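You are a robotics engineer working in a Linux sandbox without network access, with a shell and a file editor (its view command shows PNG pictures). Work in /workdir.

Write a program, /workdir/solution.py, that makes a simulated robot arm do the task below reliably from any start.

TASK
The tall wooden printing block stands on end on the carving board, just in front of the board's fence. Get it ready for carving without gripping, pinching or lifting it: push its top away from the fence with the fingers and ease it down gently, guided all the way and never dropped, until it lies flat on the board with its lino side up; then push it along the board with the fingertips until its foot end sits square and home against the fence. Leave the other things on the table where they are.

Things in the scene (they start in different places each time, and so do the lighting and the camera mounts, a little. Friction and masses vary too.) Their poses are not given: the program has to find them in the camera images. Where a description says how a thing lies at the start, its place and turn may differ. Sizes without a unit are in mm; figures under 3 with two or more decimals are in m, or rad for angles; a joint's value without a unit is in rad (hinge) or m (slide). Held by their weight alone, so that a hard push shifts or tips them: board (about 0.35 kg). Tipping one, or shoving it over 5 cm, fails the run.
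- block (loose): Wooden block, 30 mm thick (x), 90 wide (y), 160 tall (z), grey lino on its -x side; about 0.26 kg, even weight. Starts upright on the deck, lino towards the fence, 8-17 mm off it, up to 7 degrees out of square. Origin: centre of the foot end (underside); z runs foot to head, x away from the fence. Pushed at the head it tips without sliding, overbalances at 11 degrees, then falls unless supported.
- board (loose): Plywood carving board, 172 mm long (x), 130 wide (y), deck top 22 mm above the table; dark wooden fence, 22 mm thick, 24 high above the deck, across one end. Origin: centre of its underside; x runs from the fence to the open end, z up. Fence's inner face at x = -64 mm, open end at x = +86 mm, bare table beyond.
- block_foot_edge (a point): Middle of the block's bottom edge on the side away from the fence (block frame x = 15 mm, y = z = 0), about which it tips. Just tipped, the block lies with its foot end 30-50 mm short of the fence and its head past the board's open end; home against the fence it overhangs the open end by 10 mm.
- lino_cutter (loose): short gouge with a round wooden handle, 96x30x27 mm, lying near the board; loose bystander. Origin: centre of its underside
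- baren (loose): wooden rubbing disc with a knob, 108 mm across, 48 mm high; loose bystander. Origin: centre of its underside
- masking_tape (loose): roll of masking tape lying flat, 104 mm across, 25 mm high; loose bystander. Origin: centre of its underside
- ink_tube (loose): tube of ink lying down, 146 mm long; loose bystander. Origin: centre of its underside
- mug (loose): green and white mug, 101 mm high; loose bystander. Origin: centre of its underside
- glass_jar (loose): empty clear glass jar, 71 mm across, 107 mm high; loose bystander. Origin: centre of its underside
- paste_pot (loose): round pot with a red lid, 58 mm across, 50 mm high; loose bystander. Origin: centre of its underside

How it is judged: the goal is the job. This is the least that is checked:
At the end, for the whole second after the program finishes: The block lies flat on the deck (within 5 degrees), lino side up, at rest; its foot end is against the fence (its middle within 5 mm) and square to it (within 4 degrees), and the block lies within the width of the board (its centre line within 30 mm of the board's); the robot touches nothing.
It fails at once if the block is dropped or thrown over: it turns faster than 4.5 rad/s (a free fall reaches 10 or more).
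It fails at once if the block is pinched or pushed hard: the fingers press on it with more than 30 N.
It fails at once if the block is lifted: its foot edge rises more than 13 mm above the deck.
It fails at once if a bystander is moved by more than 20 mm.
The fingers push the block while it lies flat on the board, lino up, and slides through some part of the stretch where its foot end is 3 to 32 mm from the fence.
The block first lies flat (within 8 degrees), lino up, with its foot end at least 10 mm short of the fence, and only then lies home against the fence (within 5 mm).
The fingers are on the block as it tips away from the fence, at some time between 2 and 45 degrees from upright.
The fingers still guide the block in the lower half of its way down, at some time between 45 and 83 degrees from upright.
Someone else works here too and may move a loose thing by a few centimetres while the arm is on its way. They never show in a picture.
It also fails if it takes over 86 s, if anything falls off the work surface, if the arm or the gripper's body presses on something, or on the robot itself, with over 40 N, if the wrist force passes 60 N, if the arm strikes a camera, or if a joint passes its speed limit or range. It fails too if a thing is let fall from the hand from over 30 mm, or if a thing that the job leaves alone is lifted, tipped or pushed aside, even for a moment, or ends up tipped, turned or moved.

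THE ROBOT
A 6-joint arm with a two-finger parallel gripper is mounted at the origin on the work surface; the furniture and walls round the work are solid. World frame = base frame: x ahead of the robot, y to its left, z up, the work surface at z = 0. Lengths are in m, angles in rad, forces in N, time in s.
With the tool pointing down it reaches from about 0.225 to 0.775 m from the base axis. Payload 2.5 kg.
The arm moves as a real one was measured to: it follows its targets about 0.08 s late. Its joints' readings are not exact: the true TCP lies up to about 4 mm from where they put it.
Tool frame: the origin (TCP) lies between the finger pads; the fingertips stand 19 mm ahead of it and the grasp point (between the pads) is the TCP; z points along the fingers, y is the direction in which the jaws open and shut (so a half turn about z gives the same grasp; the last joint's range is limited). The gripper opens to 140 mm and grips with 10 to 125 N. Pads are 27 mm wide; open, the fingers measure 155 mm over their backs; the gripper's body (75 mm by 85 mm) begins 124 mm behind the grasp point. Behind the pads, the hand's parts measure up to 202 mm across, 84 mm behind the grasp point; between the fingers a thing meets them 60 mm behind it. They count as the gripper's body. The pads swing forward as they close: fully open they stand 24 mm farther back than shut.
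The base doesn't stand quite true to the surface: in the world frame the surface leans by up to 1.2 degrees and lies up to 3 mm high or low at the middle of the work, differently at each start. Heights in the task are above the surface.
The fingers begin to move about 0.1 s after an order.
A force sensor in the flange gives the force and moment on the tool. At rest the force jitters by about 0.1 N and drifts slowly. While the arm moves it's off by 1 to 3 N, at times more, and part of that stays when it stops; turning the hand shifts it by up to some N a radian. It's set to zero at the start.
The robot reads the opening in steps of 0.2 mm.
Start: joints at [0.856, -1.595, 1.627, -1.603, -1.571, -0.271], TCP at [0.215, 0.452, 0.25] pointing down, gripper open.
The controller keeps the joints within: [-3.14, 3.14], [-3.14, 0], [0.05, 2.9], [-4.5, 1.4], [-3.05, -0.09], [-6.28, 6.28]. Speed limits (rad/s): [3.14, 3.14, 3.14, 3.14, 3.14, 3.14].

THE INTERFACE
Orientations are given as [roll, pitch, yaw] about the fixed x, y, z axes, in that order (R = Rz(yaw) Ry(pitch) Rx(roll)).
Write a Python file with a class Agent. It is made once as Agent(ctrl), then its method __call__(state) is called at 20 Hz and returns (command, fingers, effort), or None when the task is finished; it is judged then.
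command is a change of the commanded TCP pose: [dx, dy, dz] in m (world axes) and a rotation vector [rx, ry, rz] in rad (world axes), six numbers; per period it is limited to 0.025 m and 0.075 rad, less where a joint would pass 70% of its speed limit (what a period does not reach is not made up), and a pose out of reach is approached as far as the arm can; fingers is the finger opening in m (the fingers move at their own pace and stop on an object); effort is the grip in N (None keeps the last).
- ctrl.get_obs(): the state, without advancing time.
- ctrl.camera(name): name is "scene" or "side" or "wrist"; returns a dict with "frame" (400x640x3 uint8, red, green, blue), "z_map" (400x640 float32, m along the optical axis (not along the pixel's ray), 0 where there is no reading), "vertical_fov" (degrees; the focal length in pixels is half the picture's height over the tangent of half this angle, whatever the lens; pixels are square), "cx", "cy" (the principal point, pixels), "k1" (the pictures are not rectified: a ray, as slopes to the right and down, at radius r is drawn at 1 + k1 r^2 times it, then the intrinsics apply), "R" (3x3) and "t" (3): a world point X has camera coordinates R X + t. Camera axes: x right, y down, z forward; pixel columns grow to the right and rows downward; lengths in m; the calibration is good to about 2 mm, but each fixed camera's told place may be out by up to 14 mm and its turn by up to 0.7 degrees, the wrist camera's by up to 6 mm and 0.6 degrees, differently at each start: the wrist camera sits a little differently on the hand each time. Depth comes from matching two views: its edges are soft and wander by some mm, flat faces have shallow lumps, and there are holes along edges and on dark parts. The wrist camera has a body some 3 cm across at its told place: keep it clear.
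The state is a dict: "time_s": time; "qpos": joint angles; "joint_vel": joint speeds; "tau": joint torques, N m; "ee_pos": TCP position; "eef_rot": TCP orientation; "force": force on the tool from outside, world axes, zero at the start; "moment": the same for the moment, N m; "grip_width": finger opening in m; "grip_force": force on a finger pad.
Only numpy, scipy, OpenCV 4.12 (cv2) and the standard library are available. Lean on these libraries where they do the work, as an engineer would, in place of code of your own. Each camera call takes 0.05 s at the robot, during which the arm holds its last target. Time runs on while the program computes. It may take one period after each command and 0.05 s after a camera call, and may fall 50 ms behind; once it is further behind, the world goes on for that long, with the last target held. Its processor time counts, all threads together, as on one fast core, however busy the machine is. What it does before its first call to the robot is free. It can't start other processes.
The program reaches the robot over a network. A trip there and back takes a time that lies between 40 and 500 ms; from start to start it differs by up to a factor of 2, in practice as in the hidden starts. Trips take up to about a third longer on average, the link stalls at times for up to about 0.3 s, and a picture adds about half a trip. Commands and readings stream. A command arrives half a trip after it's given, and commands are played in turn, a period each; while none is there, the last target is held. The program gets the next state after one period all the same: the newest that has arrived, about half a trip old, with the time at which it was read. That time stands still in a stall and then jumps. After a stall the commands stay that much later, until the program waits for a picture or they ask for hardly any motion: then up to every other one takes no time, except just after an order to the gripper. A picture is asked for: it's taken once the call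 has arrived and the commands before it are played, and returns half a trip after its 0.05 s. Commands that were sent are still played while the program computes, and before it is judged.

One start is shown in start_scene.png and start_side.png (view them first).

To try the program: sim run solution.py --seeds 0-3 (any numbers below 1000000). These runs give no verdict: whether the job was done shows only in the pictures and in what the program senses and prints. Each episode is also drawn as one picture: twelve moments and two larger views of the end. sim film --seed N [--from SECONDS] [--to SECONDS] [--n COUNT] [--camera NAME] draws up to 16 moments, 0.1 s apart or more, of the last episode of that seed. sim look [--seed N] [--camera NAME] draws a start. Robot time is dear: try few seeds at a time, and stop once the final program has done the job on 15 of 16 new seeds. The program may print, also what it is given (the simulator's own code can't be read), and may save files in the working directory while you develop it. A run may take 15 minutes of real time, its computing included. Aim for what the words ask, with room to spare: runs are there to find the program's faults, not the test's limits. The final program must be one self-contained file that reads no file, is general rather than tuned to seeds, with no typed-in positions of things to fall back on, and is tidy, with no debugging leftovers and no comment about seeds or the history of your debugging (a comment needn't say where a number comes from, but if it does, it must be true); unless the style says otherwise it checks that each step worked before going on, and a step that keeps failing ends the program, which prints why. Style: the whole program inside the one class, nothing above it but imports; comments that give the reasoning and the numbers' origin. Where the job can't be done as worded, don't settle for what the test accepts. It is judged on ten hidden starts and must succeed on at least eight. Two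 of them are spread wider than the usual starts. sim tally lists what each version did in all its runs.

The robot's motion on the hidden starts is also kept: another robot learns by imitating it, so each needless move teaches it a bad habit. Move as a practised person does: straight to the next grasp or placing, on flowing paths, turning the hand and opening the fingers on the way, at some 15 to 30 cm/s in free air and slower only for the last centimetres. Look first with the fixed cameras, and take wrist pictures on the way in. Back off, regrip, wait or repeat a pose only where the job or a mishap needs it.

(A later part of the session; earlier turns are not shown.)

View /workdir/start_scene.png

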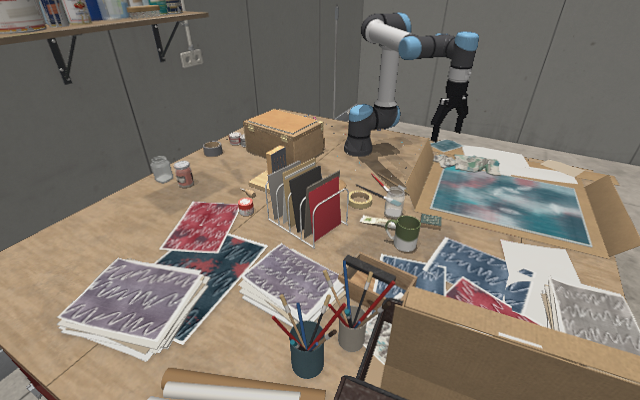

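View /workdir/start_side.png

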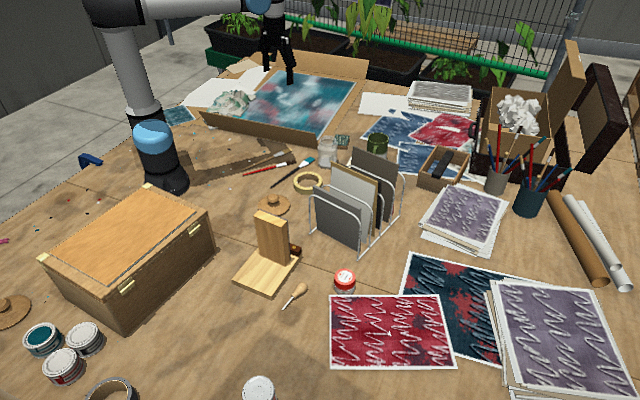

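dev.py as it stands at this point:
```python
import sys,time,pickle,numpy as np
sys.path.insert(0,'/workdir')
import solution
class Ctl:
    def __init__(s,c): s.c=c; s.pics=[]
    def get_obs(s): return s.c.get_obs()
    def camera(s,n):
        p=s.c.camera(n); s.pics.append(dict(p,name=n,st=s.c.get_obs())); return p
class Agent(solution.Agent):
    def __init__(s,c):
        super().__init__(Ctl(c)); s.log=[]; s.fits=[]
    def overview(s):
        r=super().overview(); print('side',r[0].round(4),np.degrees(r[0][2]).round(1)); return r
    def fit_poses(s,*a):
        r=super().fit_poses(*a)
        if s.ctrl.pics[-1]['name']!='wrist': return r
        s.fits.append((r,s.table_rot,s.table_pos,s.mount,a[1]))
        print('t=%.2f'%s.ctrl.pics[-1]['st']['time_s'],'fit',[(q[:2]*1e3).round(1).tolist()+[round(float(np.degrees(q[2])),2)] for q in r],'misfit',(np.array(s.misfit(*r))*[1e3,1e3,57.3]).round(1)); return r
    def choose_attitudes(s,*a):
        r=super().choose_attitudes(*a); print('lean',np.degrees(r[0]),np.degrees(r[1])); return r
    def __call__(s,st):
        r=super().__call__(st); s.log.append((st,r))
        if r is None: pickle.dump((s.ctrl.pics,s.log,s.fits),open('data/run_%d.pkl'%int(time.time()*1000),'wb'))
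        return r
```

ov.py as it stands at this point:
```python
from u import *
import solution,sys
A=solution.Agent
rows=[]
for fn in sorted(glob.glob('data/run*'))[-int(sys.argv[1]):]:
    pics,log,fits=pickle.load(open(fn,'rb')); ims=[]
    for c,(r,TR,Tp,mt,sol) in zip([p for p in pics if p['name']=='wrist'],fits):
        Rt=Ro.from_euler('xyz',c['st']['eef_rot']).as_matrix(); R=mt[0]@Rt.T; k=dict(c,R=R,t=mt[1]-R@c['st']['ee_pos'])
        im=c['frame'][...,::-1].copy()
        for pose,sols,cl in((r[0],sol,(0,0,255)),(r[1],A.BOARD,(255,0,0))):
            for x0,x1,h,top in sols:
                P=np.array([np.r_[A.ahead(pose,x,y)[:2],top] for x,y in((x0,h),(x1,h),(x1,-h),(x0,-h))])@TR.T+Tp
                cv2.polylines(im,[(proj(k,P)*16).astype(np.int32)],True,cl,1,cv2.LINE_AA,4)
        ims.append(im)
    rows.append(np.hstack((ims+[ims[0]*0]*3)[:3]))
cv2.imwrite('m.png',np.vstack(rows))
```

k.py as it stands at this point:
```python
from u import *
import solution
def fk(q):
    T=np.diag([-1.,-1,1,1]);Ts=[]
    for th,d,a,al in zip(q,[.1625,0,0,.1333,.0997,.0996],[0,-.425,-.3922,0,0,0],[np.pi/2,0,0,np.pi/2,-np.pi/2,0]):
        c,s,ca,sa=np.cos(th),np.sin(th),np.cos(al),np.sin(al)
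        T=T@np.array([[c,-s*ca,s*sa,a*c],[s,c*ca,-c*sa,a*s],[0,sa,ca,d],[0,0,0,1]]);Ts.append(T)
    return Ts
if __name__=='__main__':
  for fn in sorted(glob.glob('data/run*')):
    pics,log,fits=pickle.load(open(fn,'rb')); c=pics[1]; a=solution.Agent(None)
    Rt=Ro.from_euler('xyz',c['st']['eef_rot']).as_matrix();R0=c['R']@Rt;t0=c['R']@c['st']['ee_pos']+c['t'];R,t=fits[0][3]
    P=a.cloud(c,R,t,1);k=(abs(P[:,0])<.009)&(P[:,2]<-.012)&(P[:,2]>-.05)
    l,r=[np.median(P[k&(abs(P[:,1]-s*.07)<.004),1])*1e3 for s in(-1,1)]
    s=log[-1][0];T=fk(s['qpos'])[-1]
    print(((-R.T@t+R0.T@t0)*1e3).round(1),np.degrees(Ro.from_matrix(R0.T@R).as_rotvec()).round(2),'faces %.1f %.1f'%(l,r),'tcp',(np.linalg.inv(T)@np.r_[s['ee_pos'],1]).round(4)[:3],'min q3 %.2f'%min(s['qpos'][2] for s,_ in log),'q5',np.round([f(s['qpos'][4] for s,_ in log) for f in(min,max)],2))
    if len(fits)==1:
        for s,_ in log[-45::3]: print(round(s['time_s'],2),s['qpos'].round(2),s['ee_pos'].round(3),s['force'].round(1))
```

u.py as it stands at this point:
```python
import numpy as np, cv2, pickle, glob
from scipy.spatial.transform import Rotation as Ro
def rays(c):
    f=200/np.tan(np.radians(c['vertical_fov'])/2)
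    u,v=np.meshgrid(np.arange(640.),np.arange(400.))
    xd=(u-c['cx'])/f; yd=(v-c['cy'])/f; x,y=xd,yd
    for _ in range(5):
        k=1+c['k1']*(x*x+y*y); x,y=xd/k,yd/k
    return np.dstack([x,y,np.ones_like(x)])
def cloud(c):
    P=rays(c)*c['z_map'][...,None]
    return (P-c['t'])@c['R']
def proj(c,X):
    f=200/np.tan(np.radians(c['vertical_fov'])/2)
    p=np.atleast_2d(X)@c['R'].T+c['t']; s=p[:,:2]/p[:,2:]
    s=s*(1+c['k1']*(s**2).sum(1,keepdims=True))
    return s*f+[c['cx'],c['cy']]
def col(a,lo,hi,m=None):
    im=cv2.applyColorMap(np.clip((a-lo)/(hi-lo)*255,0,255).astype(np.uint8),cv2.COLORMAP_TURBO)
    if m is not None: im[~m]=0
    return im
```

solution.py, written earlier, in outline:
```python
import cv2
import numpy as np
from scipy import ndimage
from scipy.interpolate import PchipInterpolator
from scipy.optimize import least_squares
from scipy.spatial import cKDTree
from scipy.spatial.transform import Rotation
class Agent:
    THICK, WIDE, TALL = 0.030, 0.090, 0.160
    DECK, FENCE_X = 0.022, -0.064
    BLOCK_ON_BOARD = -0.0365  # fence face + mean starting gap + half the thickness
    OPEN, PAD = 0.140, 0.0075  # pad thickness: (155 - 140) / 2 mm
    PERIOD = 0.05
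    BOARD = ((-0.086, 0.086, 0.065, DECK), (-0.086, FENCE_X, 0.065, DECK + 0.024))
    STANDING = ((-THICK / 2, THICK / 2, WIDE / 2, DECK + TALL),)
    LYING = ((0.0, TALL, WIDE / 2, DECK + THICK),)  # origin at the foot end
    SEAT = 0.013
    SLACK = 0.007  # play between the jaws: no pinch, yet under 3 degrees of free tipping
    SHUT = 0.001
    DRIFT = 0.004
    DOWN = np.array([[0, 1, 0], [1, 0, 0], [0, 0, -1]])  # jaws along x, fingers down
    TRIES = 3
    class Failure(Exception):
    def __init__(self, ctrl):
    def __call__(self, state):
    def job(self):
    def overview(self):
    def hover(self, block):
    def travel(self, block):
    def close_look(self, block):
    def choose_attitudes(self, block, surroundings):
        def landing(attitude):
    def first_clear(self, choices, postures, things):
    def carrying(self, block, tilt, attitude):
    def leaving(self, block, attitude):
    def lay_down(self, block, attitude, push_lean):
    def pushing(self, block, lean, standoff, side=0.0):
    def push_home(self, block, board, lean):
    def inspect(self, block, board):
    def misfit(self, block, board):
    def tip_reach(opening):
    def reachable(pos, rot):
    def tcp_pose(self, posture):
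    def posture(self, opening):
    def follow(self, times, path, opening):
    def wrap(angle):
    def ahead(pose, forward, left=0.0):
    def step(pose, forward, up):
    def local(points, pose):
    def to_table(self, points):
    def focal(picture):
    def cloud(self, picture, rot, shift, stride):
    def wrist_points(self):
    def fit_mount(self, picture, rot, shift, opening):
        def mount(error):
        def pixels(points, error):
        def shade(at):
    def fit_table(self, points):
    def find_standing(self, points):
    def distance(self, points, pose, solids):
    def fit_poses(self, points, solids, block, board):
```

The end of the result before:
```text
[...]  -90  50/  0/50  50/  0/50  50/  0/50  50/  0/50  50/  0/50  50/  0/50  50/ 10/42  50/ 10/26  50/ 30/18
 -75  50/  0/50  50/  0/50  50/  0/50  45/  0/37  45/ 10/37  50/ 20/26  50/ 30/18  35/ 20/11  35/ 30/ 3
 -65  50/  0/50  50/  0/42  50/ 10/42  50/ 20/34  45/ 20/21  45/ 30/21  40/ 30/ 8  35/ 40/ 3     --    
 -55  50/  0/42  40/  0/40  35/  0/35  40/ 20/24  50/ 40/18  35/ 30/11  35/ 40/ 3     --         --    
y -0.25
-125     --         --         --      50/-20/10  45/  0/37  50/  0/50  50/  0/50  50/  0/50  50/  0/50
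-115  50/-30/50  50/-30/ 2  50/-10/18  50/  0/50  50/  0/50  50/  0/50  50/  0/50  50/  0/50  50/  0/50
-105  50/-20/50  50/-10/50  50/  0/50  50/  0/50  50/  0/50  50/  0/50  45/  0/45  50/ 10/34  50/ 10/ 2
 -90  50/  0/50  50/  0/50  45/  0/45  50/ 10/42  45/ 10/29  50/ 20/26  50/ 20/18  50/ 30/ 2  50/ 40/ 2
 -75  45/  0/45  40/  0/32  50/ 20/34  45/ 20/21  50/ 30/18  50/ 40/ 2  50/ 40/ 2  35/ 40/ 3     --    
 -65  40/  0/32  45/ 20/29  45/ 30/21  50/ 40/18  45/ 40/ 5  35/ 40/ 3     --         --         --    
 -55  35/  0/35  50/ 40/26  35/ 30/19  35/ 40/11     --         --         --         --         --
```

```bash
cd /workdir; for s in 7 110 129 104 126 117; do sim run dev.py --seeds $s | grep -v -e After -e drawn -e ' run$'; done; python3 an.py 6; python3 -c "
import cv2,numpy as np
m=cv2.imread('m.png'); cv2.imwrite('m2.png',np.vstack([m[i*600+300:i*600+600] for i in range(6)]))"; python3 ov.py 6; python3 k.py | tail -6
```

View /workdir/m2.png

View /workdir/m.png

```text
seed 7: ran (15.12 s, 0.21 s of it while the program computed)
  peaks (forces smoothed over 0.04 s; joint_speed as a share of its limit): {'wrist_N': 3.55, 'joint_speed': 0.36}
  printed:
    side [ 0.649  -0.1437 -1.2598] -72.2
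    t=3.83 fit [[648.1, -155.5, -71.04], [650.8, -192.4, -74.2]] misfit [27.8  7.4  3.2]
    lean [35. 20.] 11.000000000000004
    t=10.93 fit [[651.4, -160.9, -71.6], [652.7, -194.4, -70.32]] misfit [32.1 10.  -1.3]
    t=13.79 fit [[641.1, -129.0, -72.4], [651.0, -190.5, -74.05]] misfit [2.1 7.3 1.6]
    Done: the block lies home against the fence.
seed 110: ran (5.53 s, 0.14 s of it while the program computed)
  peaks (forces smoothed over 0.04 s; joint_speed as a share of its limit): {'wrist_N': 2.55, 'joint_speed': 0.22}
  printed:
    side [ 0.6493 -0.2319 -1.1745] -67.3
    t=4.13 fit [[648.0, -223.3, -66.01], [666.8, -251.9, -71.4]] misfit [30.9 -8.6  5.4]
    Stopped: the hand has no reach or no room to follow the block down.
seed 129: ran (15.71 s, 0.12 s of it while the program computed)
  peaks (forces smoothed over 0.04 s; joint_speed as a share of its limit): {'wrist_N': 3.97, 'joint_speed': 0.25}
  printed:
    side [ 0.5905 -0.2072 -1.3378] -76.7
    t=3.88 fit [[597.7, -210.1, -76.7], [601.4, -243.7, -74.9]] misfit [30.5  5.2 -1.8]
    lean [50. 30.] 10.000000000000007
    t=11.51 fit [[603.5, -220.9, -78.02], [603.2, -243.0, -74.05]] misfit [42.8  6.3 -4. ]
    t=14.38 fit [[590.2, -179.4, -74.58], [602.5, -243.0, -74.04]] misfit [-0.5  5.7 -0.5]
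    Done: the block lies home against the fence.
seed 104: ran (13.89 s, 0.12 s of it while the program computed)
  peaks (forces smoothed over 0.04 s; joint_speed as a share of its limit): {'wrist_N': 5.75, 'joint_speed': 0.26}
  printed:
    side [ 0.4389 -0.1853 -1.6535] -94.7
    t=3.54 fit [[444.1, -191.0, -95.03], [433.2, -229.6, -94.13]] misfit [24.7  8.1 -0.9]
    lean [50.  0.] 50.0
    t=9.80 fit [[442.3, -201.7, -95.37], [433.5, -226.0, -93.17]] misfit [39.3  7.5 -2.2]
    t=12.57 fit [[443.5, -161.9, -93.81], [433.7, -225.2, -93.83]] misfit [0.1 5.6 0. ]
    Done: the block lies home against the fence.
seed 126: ran (13.71 s, 0.12 s of it while the program computed)
  peaks (forces smoothed over 0.04 s; joint_speed as a share of its limit): {'wrist_N': 3.92, 'joint_speed': 0.25}
  printed:
    side [ 0.435  -0.091  -1.1536] -66.1
    t=3.21 fit [[432.5, -91.6, -64.19], [453.1, -126.4, -70.73]] misfit [24.3 -8.   6.5]
    lean [50.  0.] 50.0
    t=9.58 fit [[437.8, -101.5, -64.63], [453.1, -124.2, -70.32]] misfit [37.5 -6.7  5.7]
    t=12.38 fit [[429.3, -63.7, -70.77], [452.6, -123.0, -70.29]] misfit [ 0.3 -2.  -0.5]
    Done: the block lies home against the fence.
seed 117: ran (14.19 s, 0.05 s of it while the program computed)
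  peaks (forces smoothed over 0.04 s; joint_speed as a share of its limit): {'wrist_N': 9.5, 'joint_speed': 0.24}
  printed:
    side [ 0.514  -0.1968 -1.6865] -96.6
    t=3.83 fit [[497.7, -206.1, -97.06], [497.7, -243.5, -95.71]] misfit [26.8 -3.7 -1.4]
    lean [50.  0.] 50.0
    t=10.05 fit [[495.6, -216.6, -97.14], [499.1, -239.6, -94.54]] misfit [41.4 -5.4 -2.6]
    t=12.85 fit [[497.0, -175.0, -94.8], [498.1, -239.4, -94.56]] misfit [-0.2 -6.2 -0.2]
    Done: the block lies home against the fence.
data/run_1799217084822.pkl
  table@land -1.4 deck -0.5 top 0.1
  table@land -1.5 deck 0.0 top -0.4
  table@land -1.5 deck 0.2 top -0.2
data/run_1799217121877.pkl
  table@land 0.0 deck 0.3 top -0.1
data/run_1799217174937.pkl
  table@land -0.1 deck 0.5 top 0.5
  table@land 0.5 deck 1.1 top 1.1
  table@land 0.5 deck 1.4 top 1.3
data/run_1799217247320.pkl
  table@land -0.1 deck 0.5 top 0.5
  table@land 0.3 deck 1.8 top 1.2
  table@land 0.4 deck 1.8 top 1.5
data/run_1799217306576.pkl
  table@land -0.1 deck 0.5 top 0.7
  table@land 1.4 deck 2.9 top 2.3
  table@land 1.3 deck 2.7 top 2.2
data/run_1799217367434.pkl
  table@land -0.0 deck 0.4 top 0.5
  table@land -0.3 deck 1.3 top 0.4
  table@land -0.3 deck 1.1 top 0.5
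3.61 [-0.52 -1.22  1.29 -1.66 -1.57 -0.95] [ 0.626 -0.2    0.211] [-4.1 -2.5 -0.1]
3.76 [-0.53 -1.18  1.25 -1.66 -1.57 -0.94] [ 0.637 -0.217  0.205] [-3.8 -1.4  0. ]
[ 2.5  2.  -1.6] [-0.01  0.04  0.  ] faces -69.9 70.1 tcp [-0.0004 -0.0006  0.2248] min q3 0.64 q5 [-1.57 -0.83]
[3.2 1.5 1.7] [-0.19  0.15 -0.13] faces -70.1 70.4 tcp [-0.0005 -0.0006  0.2253] min q3 1.04 q5 [-1.58 -1.2 ]
[2.2 2.2 0.2] [-0.22  0.45 -0.26] faces -70.2 70.0 tcp [-0.0004 -0.0007  0.2252] min q3 0.80 q5 [-1.59 -1.3 ]
[-0.6 -0.8 -4.2] [-0.12  0.6   0.04] faces -70.5 69.8 tcp [-0.0005 -0.0006  0.2253] min q3 0.88 q5 [-1.57 -1.14]
```

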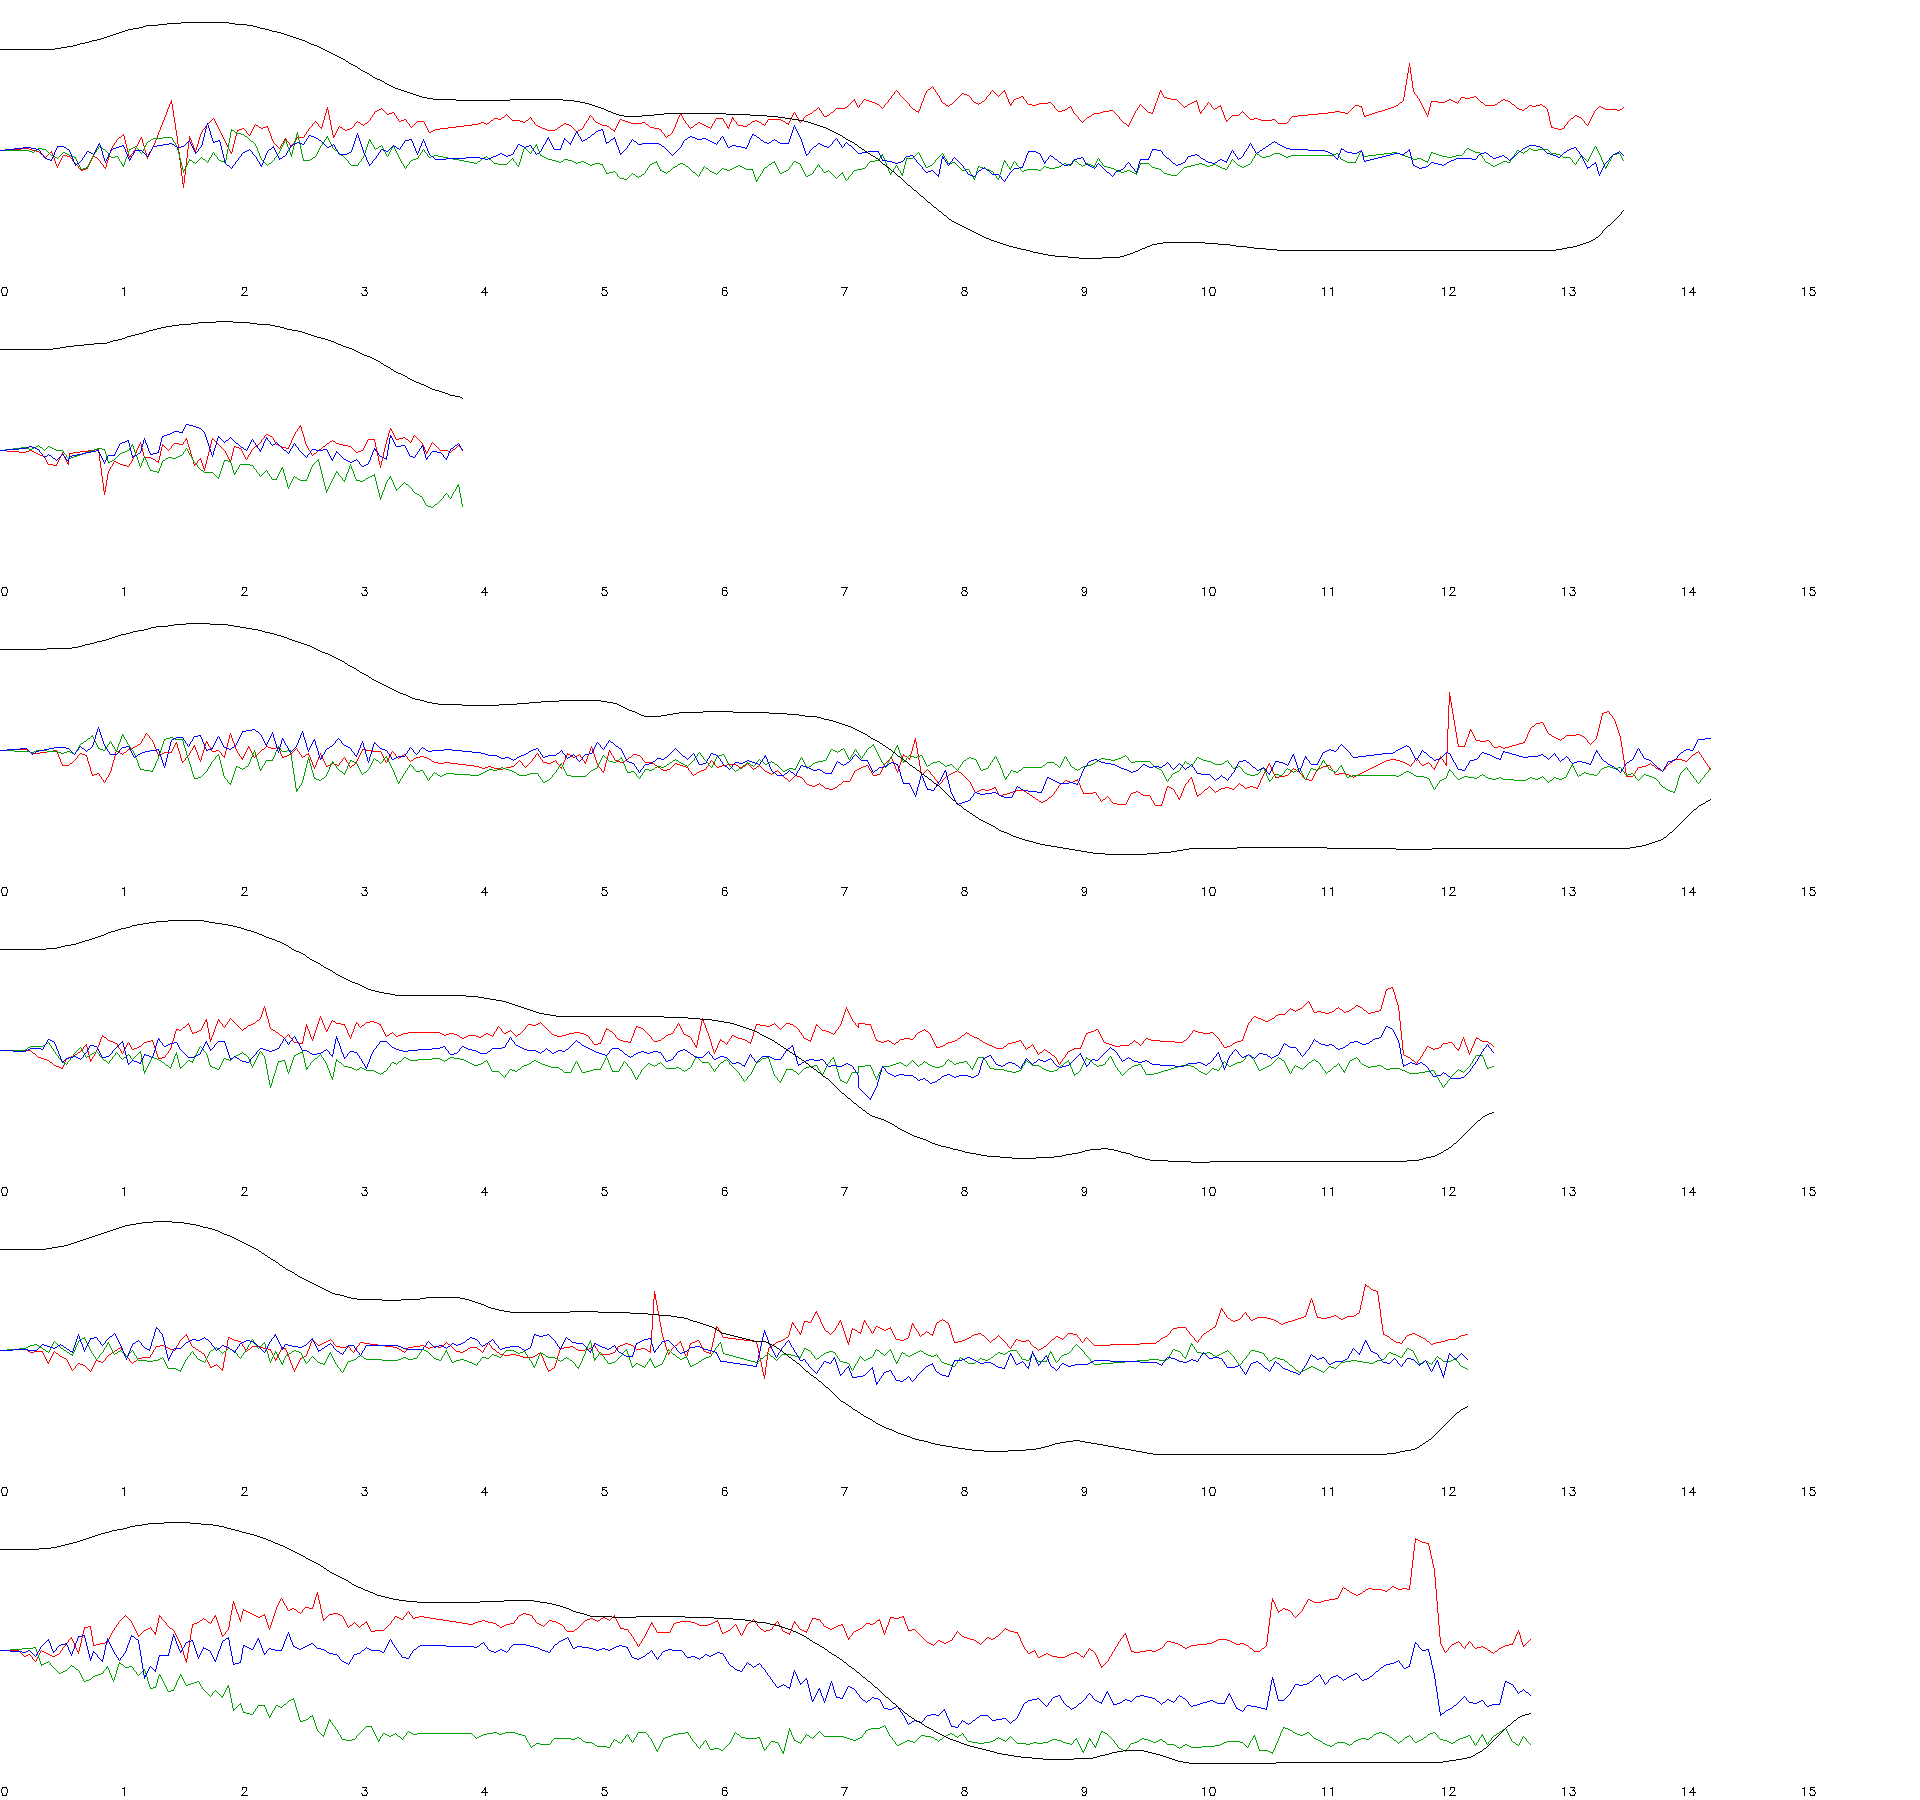

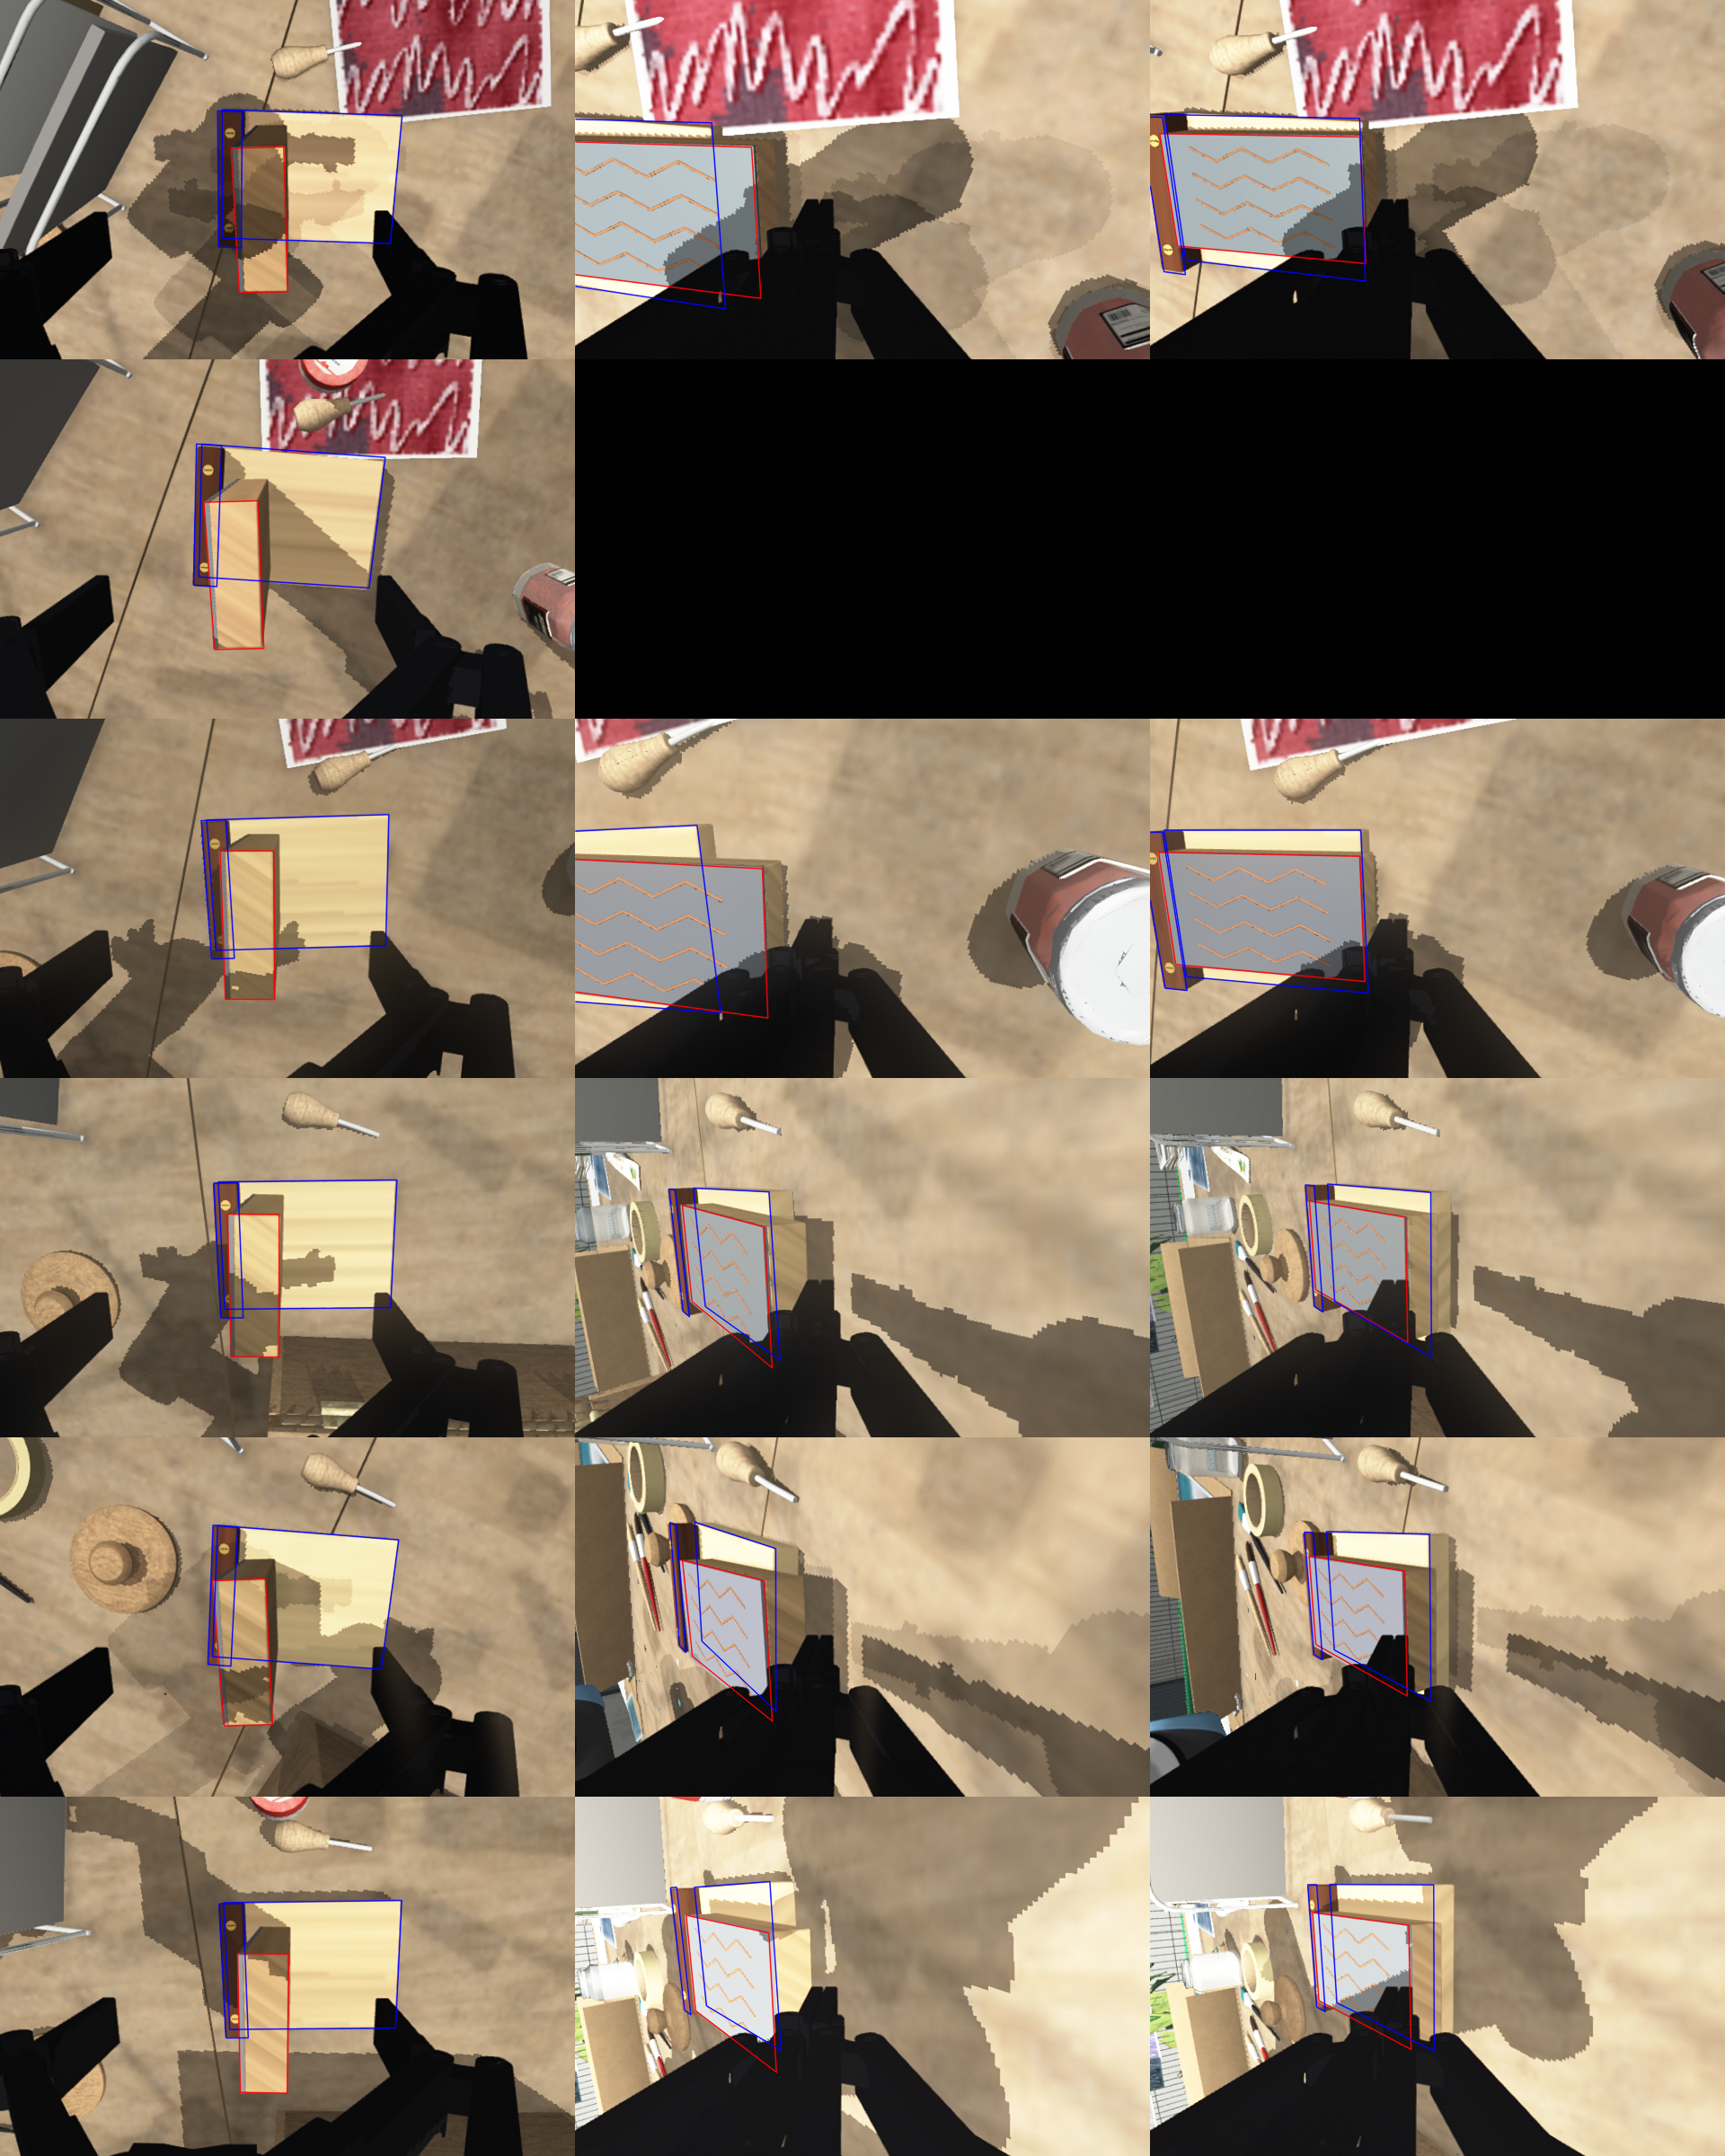

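```bash
cd /workdir; sim film --seed 7 --from 7.2 --to 9.3 --n 16 --camera wrist; cp $(ls -t pics/part*|head -1) m2.png; cat > room.py <<'E'
from u import *
import solution,sys
from scipy.spatial import cKDTree
fn=sys.argv[1]
pics,log,fits=pickle.load(open(fn,'rb'))
class C:
    def camera(s,n): return pics[0]
a=solution.Agent(C()); b0,S=a.overview(); (b,bd),a.table_rot,a.table_pos,_,_=fits[0]
at=a.local(a.to_table(S),b); k=(at[:,2]>.035)&(at[:,0]>.13)&(abs(at[:,1])<.35); T=cKDTree(S[k])
im=np.zeros((700,700,3),np.uint8); q=at[k]; q=q[q[:,0]<.6]; im[(350-q[:,1]*1000).astype(int),(q[:,0]*1000).astype(int)]=col(q[:,2:3],0,.2)[:,0]
cv2.rectangle(im,(15,305),(175,395),(255,255,255)); cv2.imwrite('m.png',im)
c=q[(q[:,0]<.4)&(abs(q[:,1])<.15)]; print(np.percentile(c,[1,50,99],axis=0))
balls = np.array([[0, 0.045, -0.07, 0.025], [0, 0.045, -0.11, 0.03], [0.075, 0.023, -0.205, 0.025]]+ [[0, 0, z, 0.05] for z in np.arange(-0.15, -0.36, -0.03)])
for lean in(60,55,50,45,40,35,30,25):
    o=[]
    for roll in(0,10,20,30,40,50,60):
        att=np.radians([lean,roll]); P=[a.tcp_pose(p) for p in [a.carrying(b,t,att) for t in np.radians([90,75,60,45])]+a.leaving(b,att)]
        r=(T.query(np.array([p+balls[:,:3]@R.T for p,R in P]),k=5)[0][...,-1]-balls[:,3])
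        o.append('%4d(%d)%s'%(r.min()*1e3,r.min(0).argmin(),' ' if all(a.reachable(*p) for p in P) else 'X'))
    print(lean,*o)
for lean in(30,20,10,5,0):
    p,R=a.tcp_pose(a.pushing(a.ahead(b,.015),np.radians(lean),.025)); print(lean,a.reachable(p,R),((T.query(p+balls[:,:3]@R.T,k=5)[0][:,-1]-balls[:,3])*1e3).round())
E
python3 room.py data/run_1799217121877.pkl
```

View /workdir/m2.png

View /workdir/m.png

```text
picture: /workdir/pics/part_3_7.png
[[ 0.29487572 -0.11039489  0.09504221]
 [ 0.3163863  -0.08173806  0.10231461]
 [ 0.33107554 -0.05482539  0.10626469]]
60   10(3)X  -15(3)X  -34(3)X  -39(3)X  -41(3)X  -18(3)X   10(3) 
55   16(3)X   -6(3)X  -20(3)X  -28(3)X  -32(3)X  -15(3)X    9(3) 
50   24(1)X    2(1)X  -15(1)X  -17(3)X  -21(3)X  -10(3)    11(3) 
45   26(1)X    4(1)X  -16(1)X  -20(1)X  -12(1)X   -4(3)    14(3) 
40   28(1)X    7(1)X  -12(1)X  -26(1)X  -22(1)    -6(1)    14(1) 
35   32(1)X   13(1)X   -4(1)X  -18(1)X  -25(1)   -12(1)     9(1) 
30   37(0)X   21(1)X    4(1)X   -7(1)   -16(1)   -12(1)     5(1) 
25   40(0)X   27(0)X   15(1)X    3(1)    -6(1)    -8(1)     4(1) 
30 False [ 37.  31. 149.  49.  68.  91. 115. 142. 169. 197.]
20 False [ 40.  42. 164.  67.  87. 110. 135. 161. 188. 215.]
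10 False [ 47.  57. 180.  86. 107. 130. 155. 181. 208. 235.]
5 True [ 53.  64. 188.  95. 116. 140. 165. 191. 218. 245.]
0 True [ 58.  73. 197. 104. 126. 150. 175. 201. 228. 255.]
```

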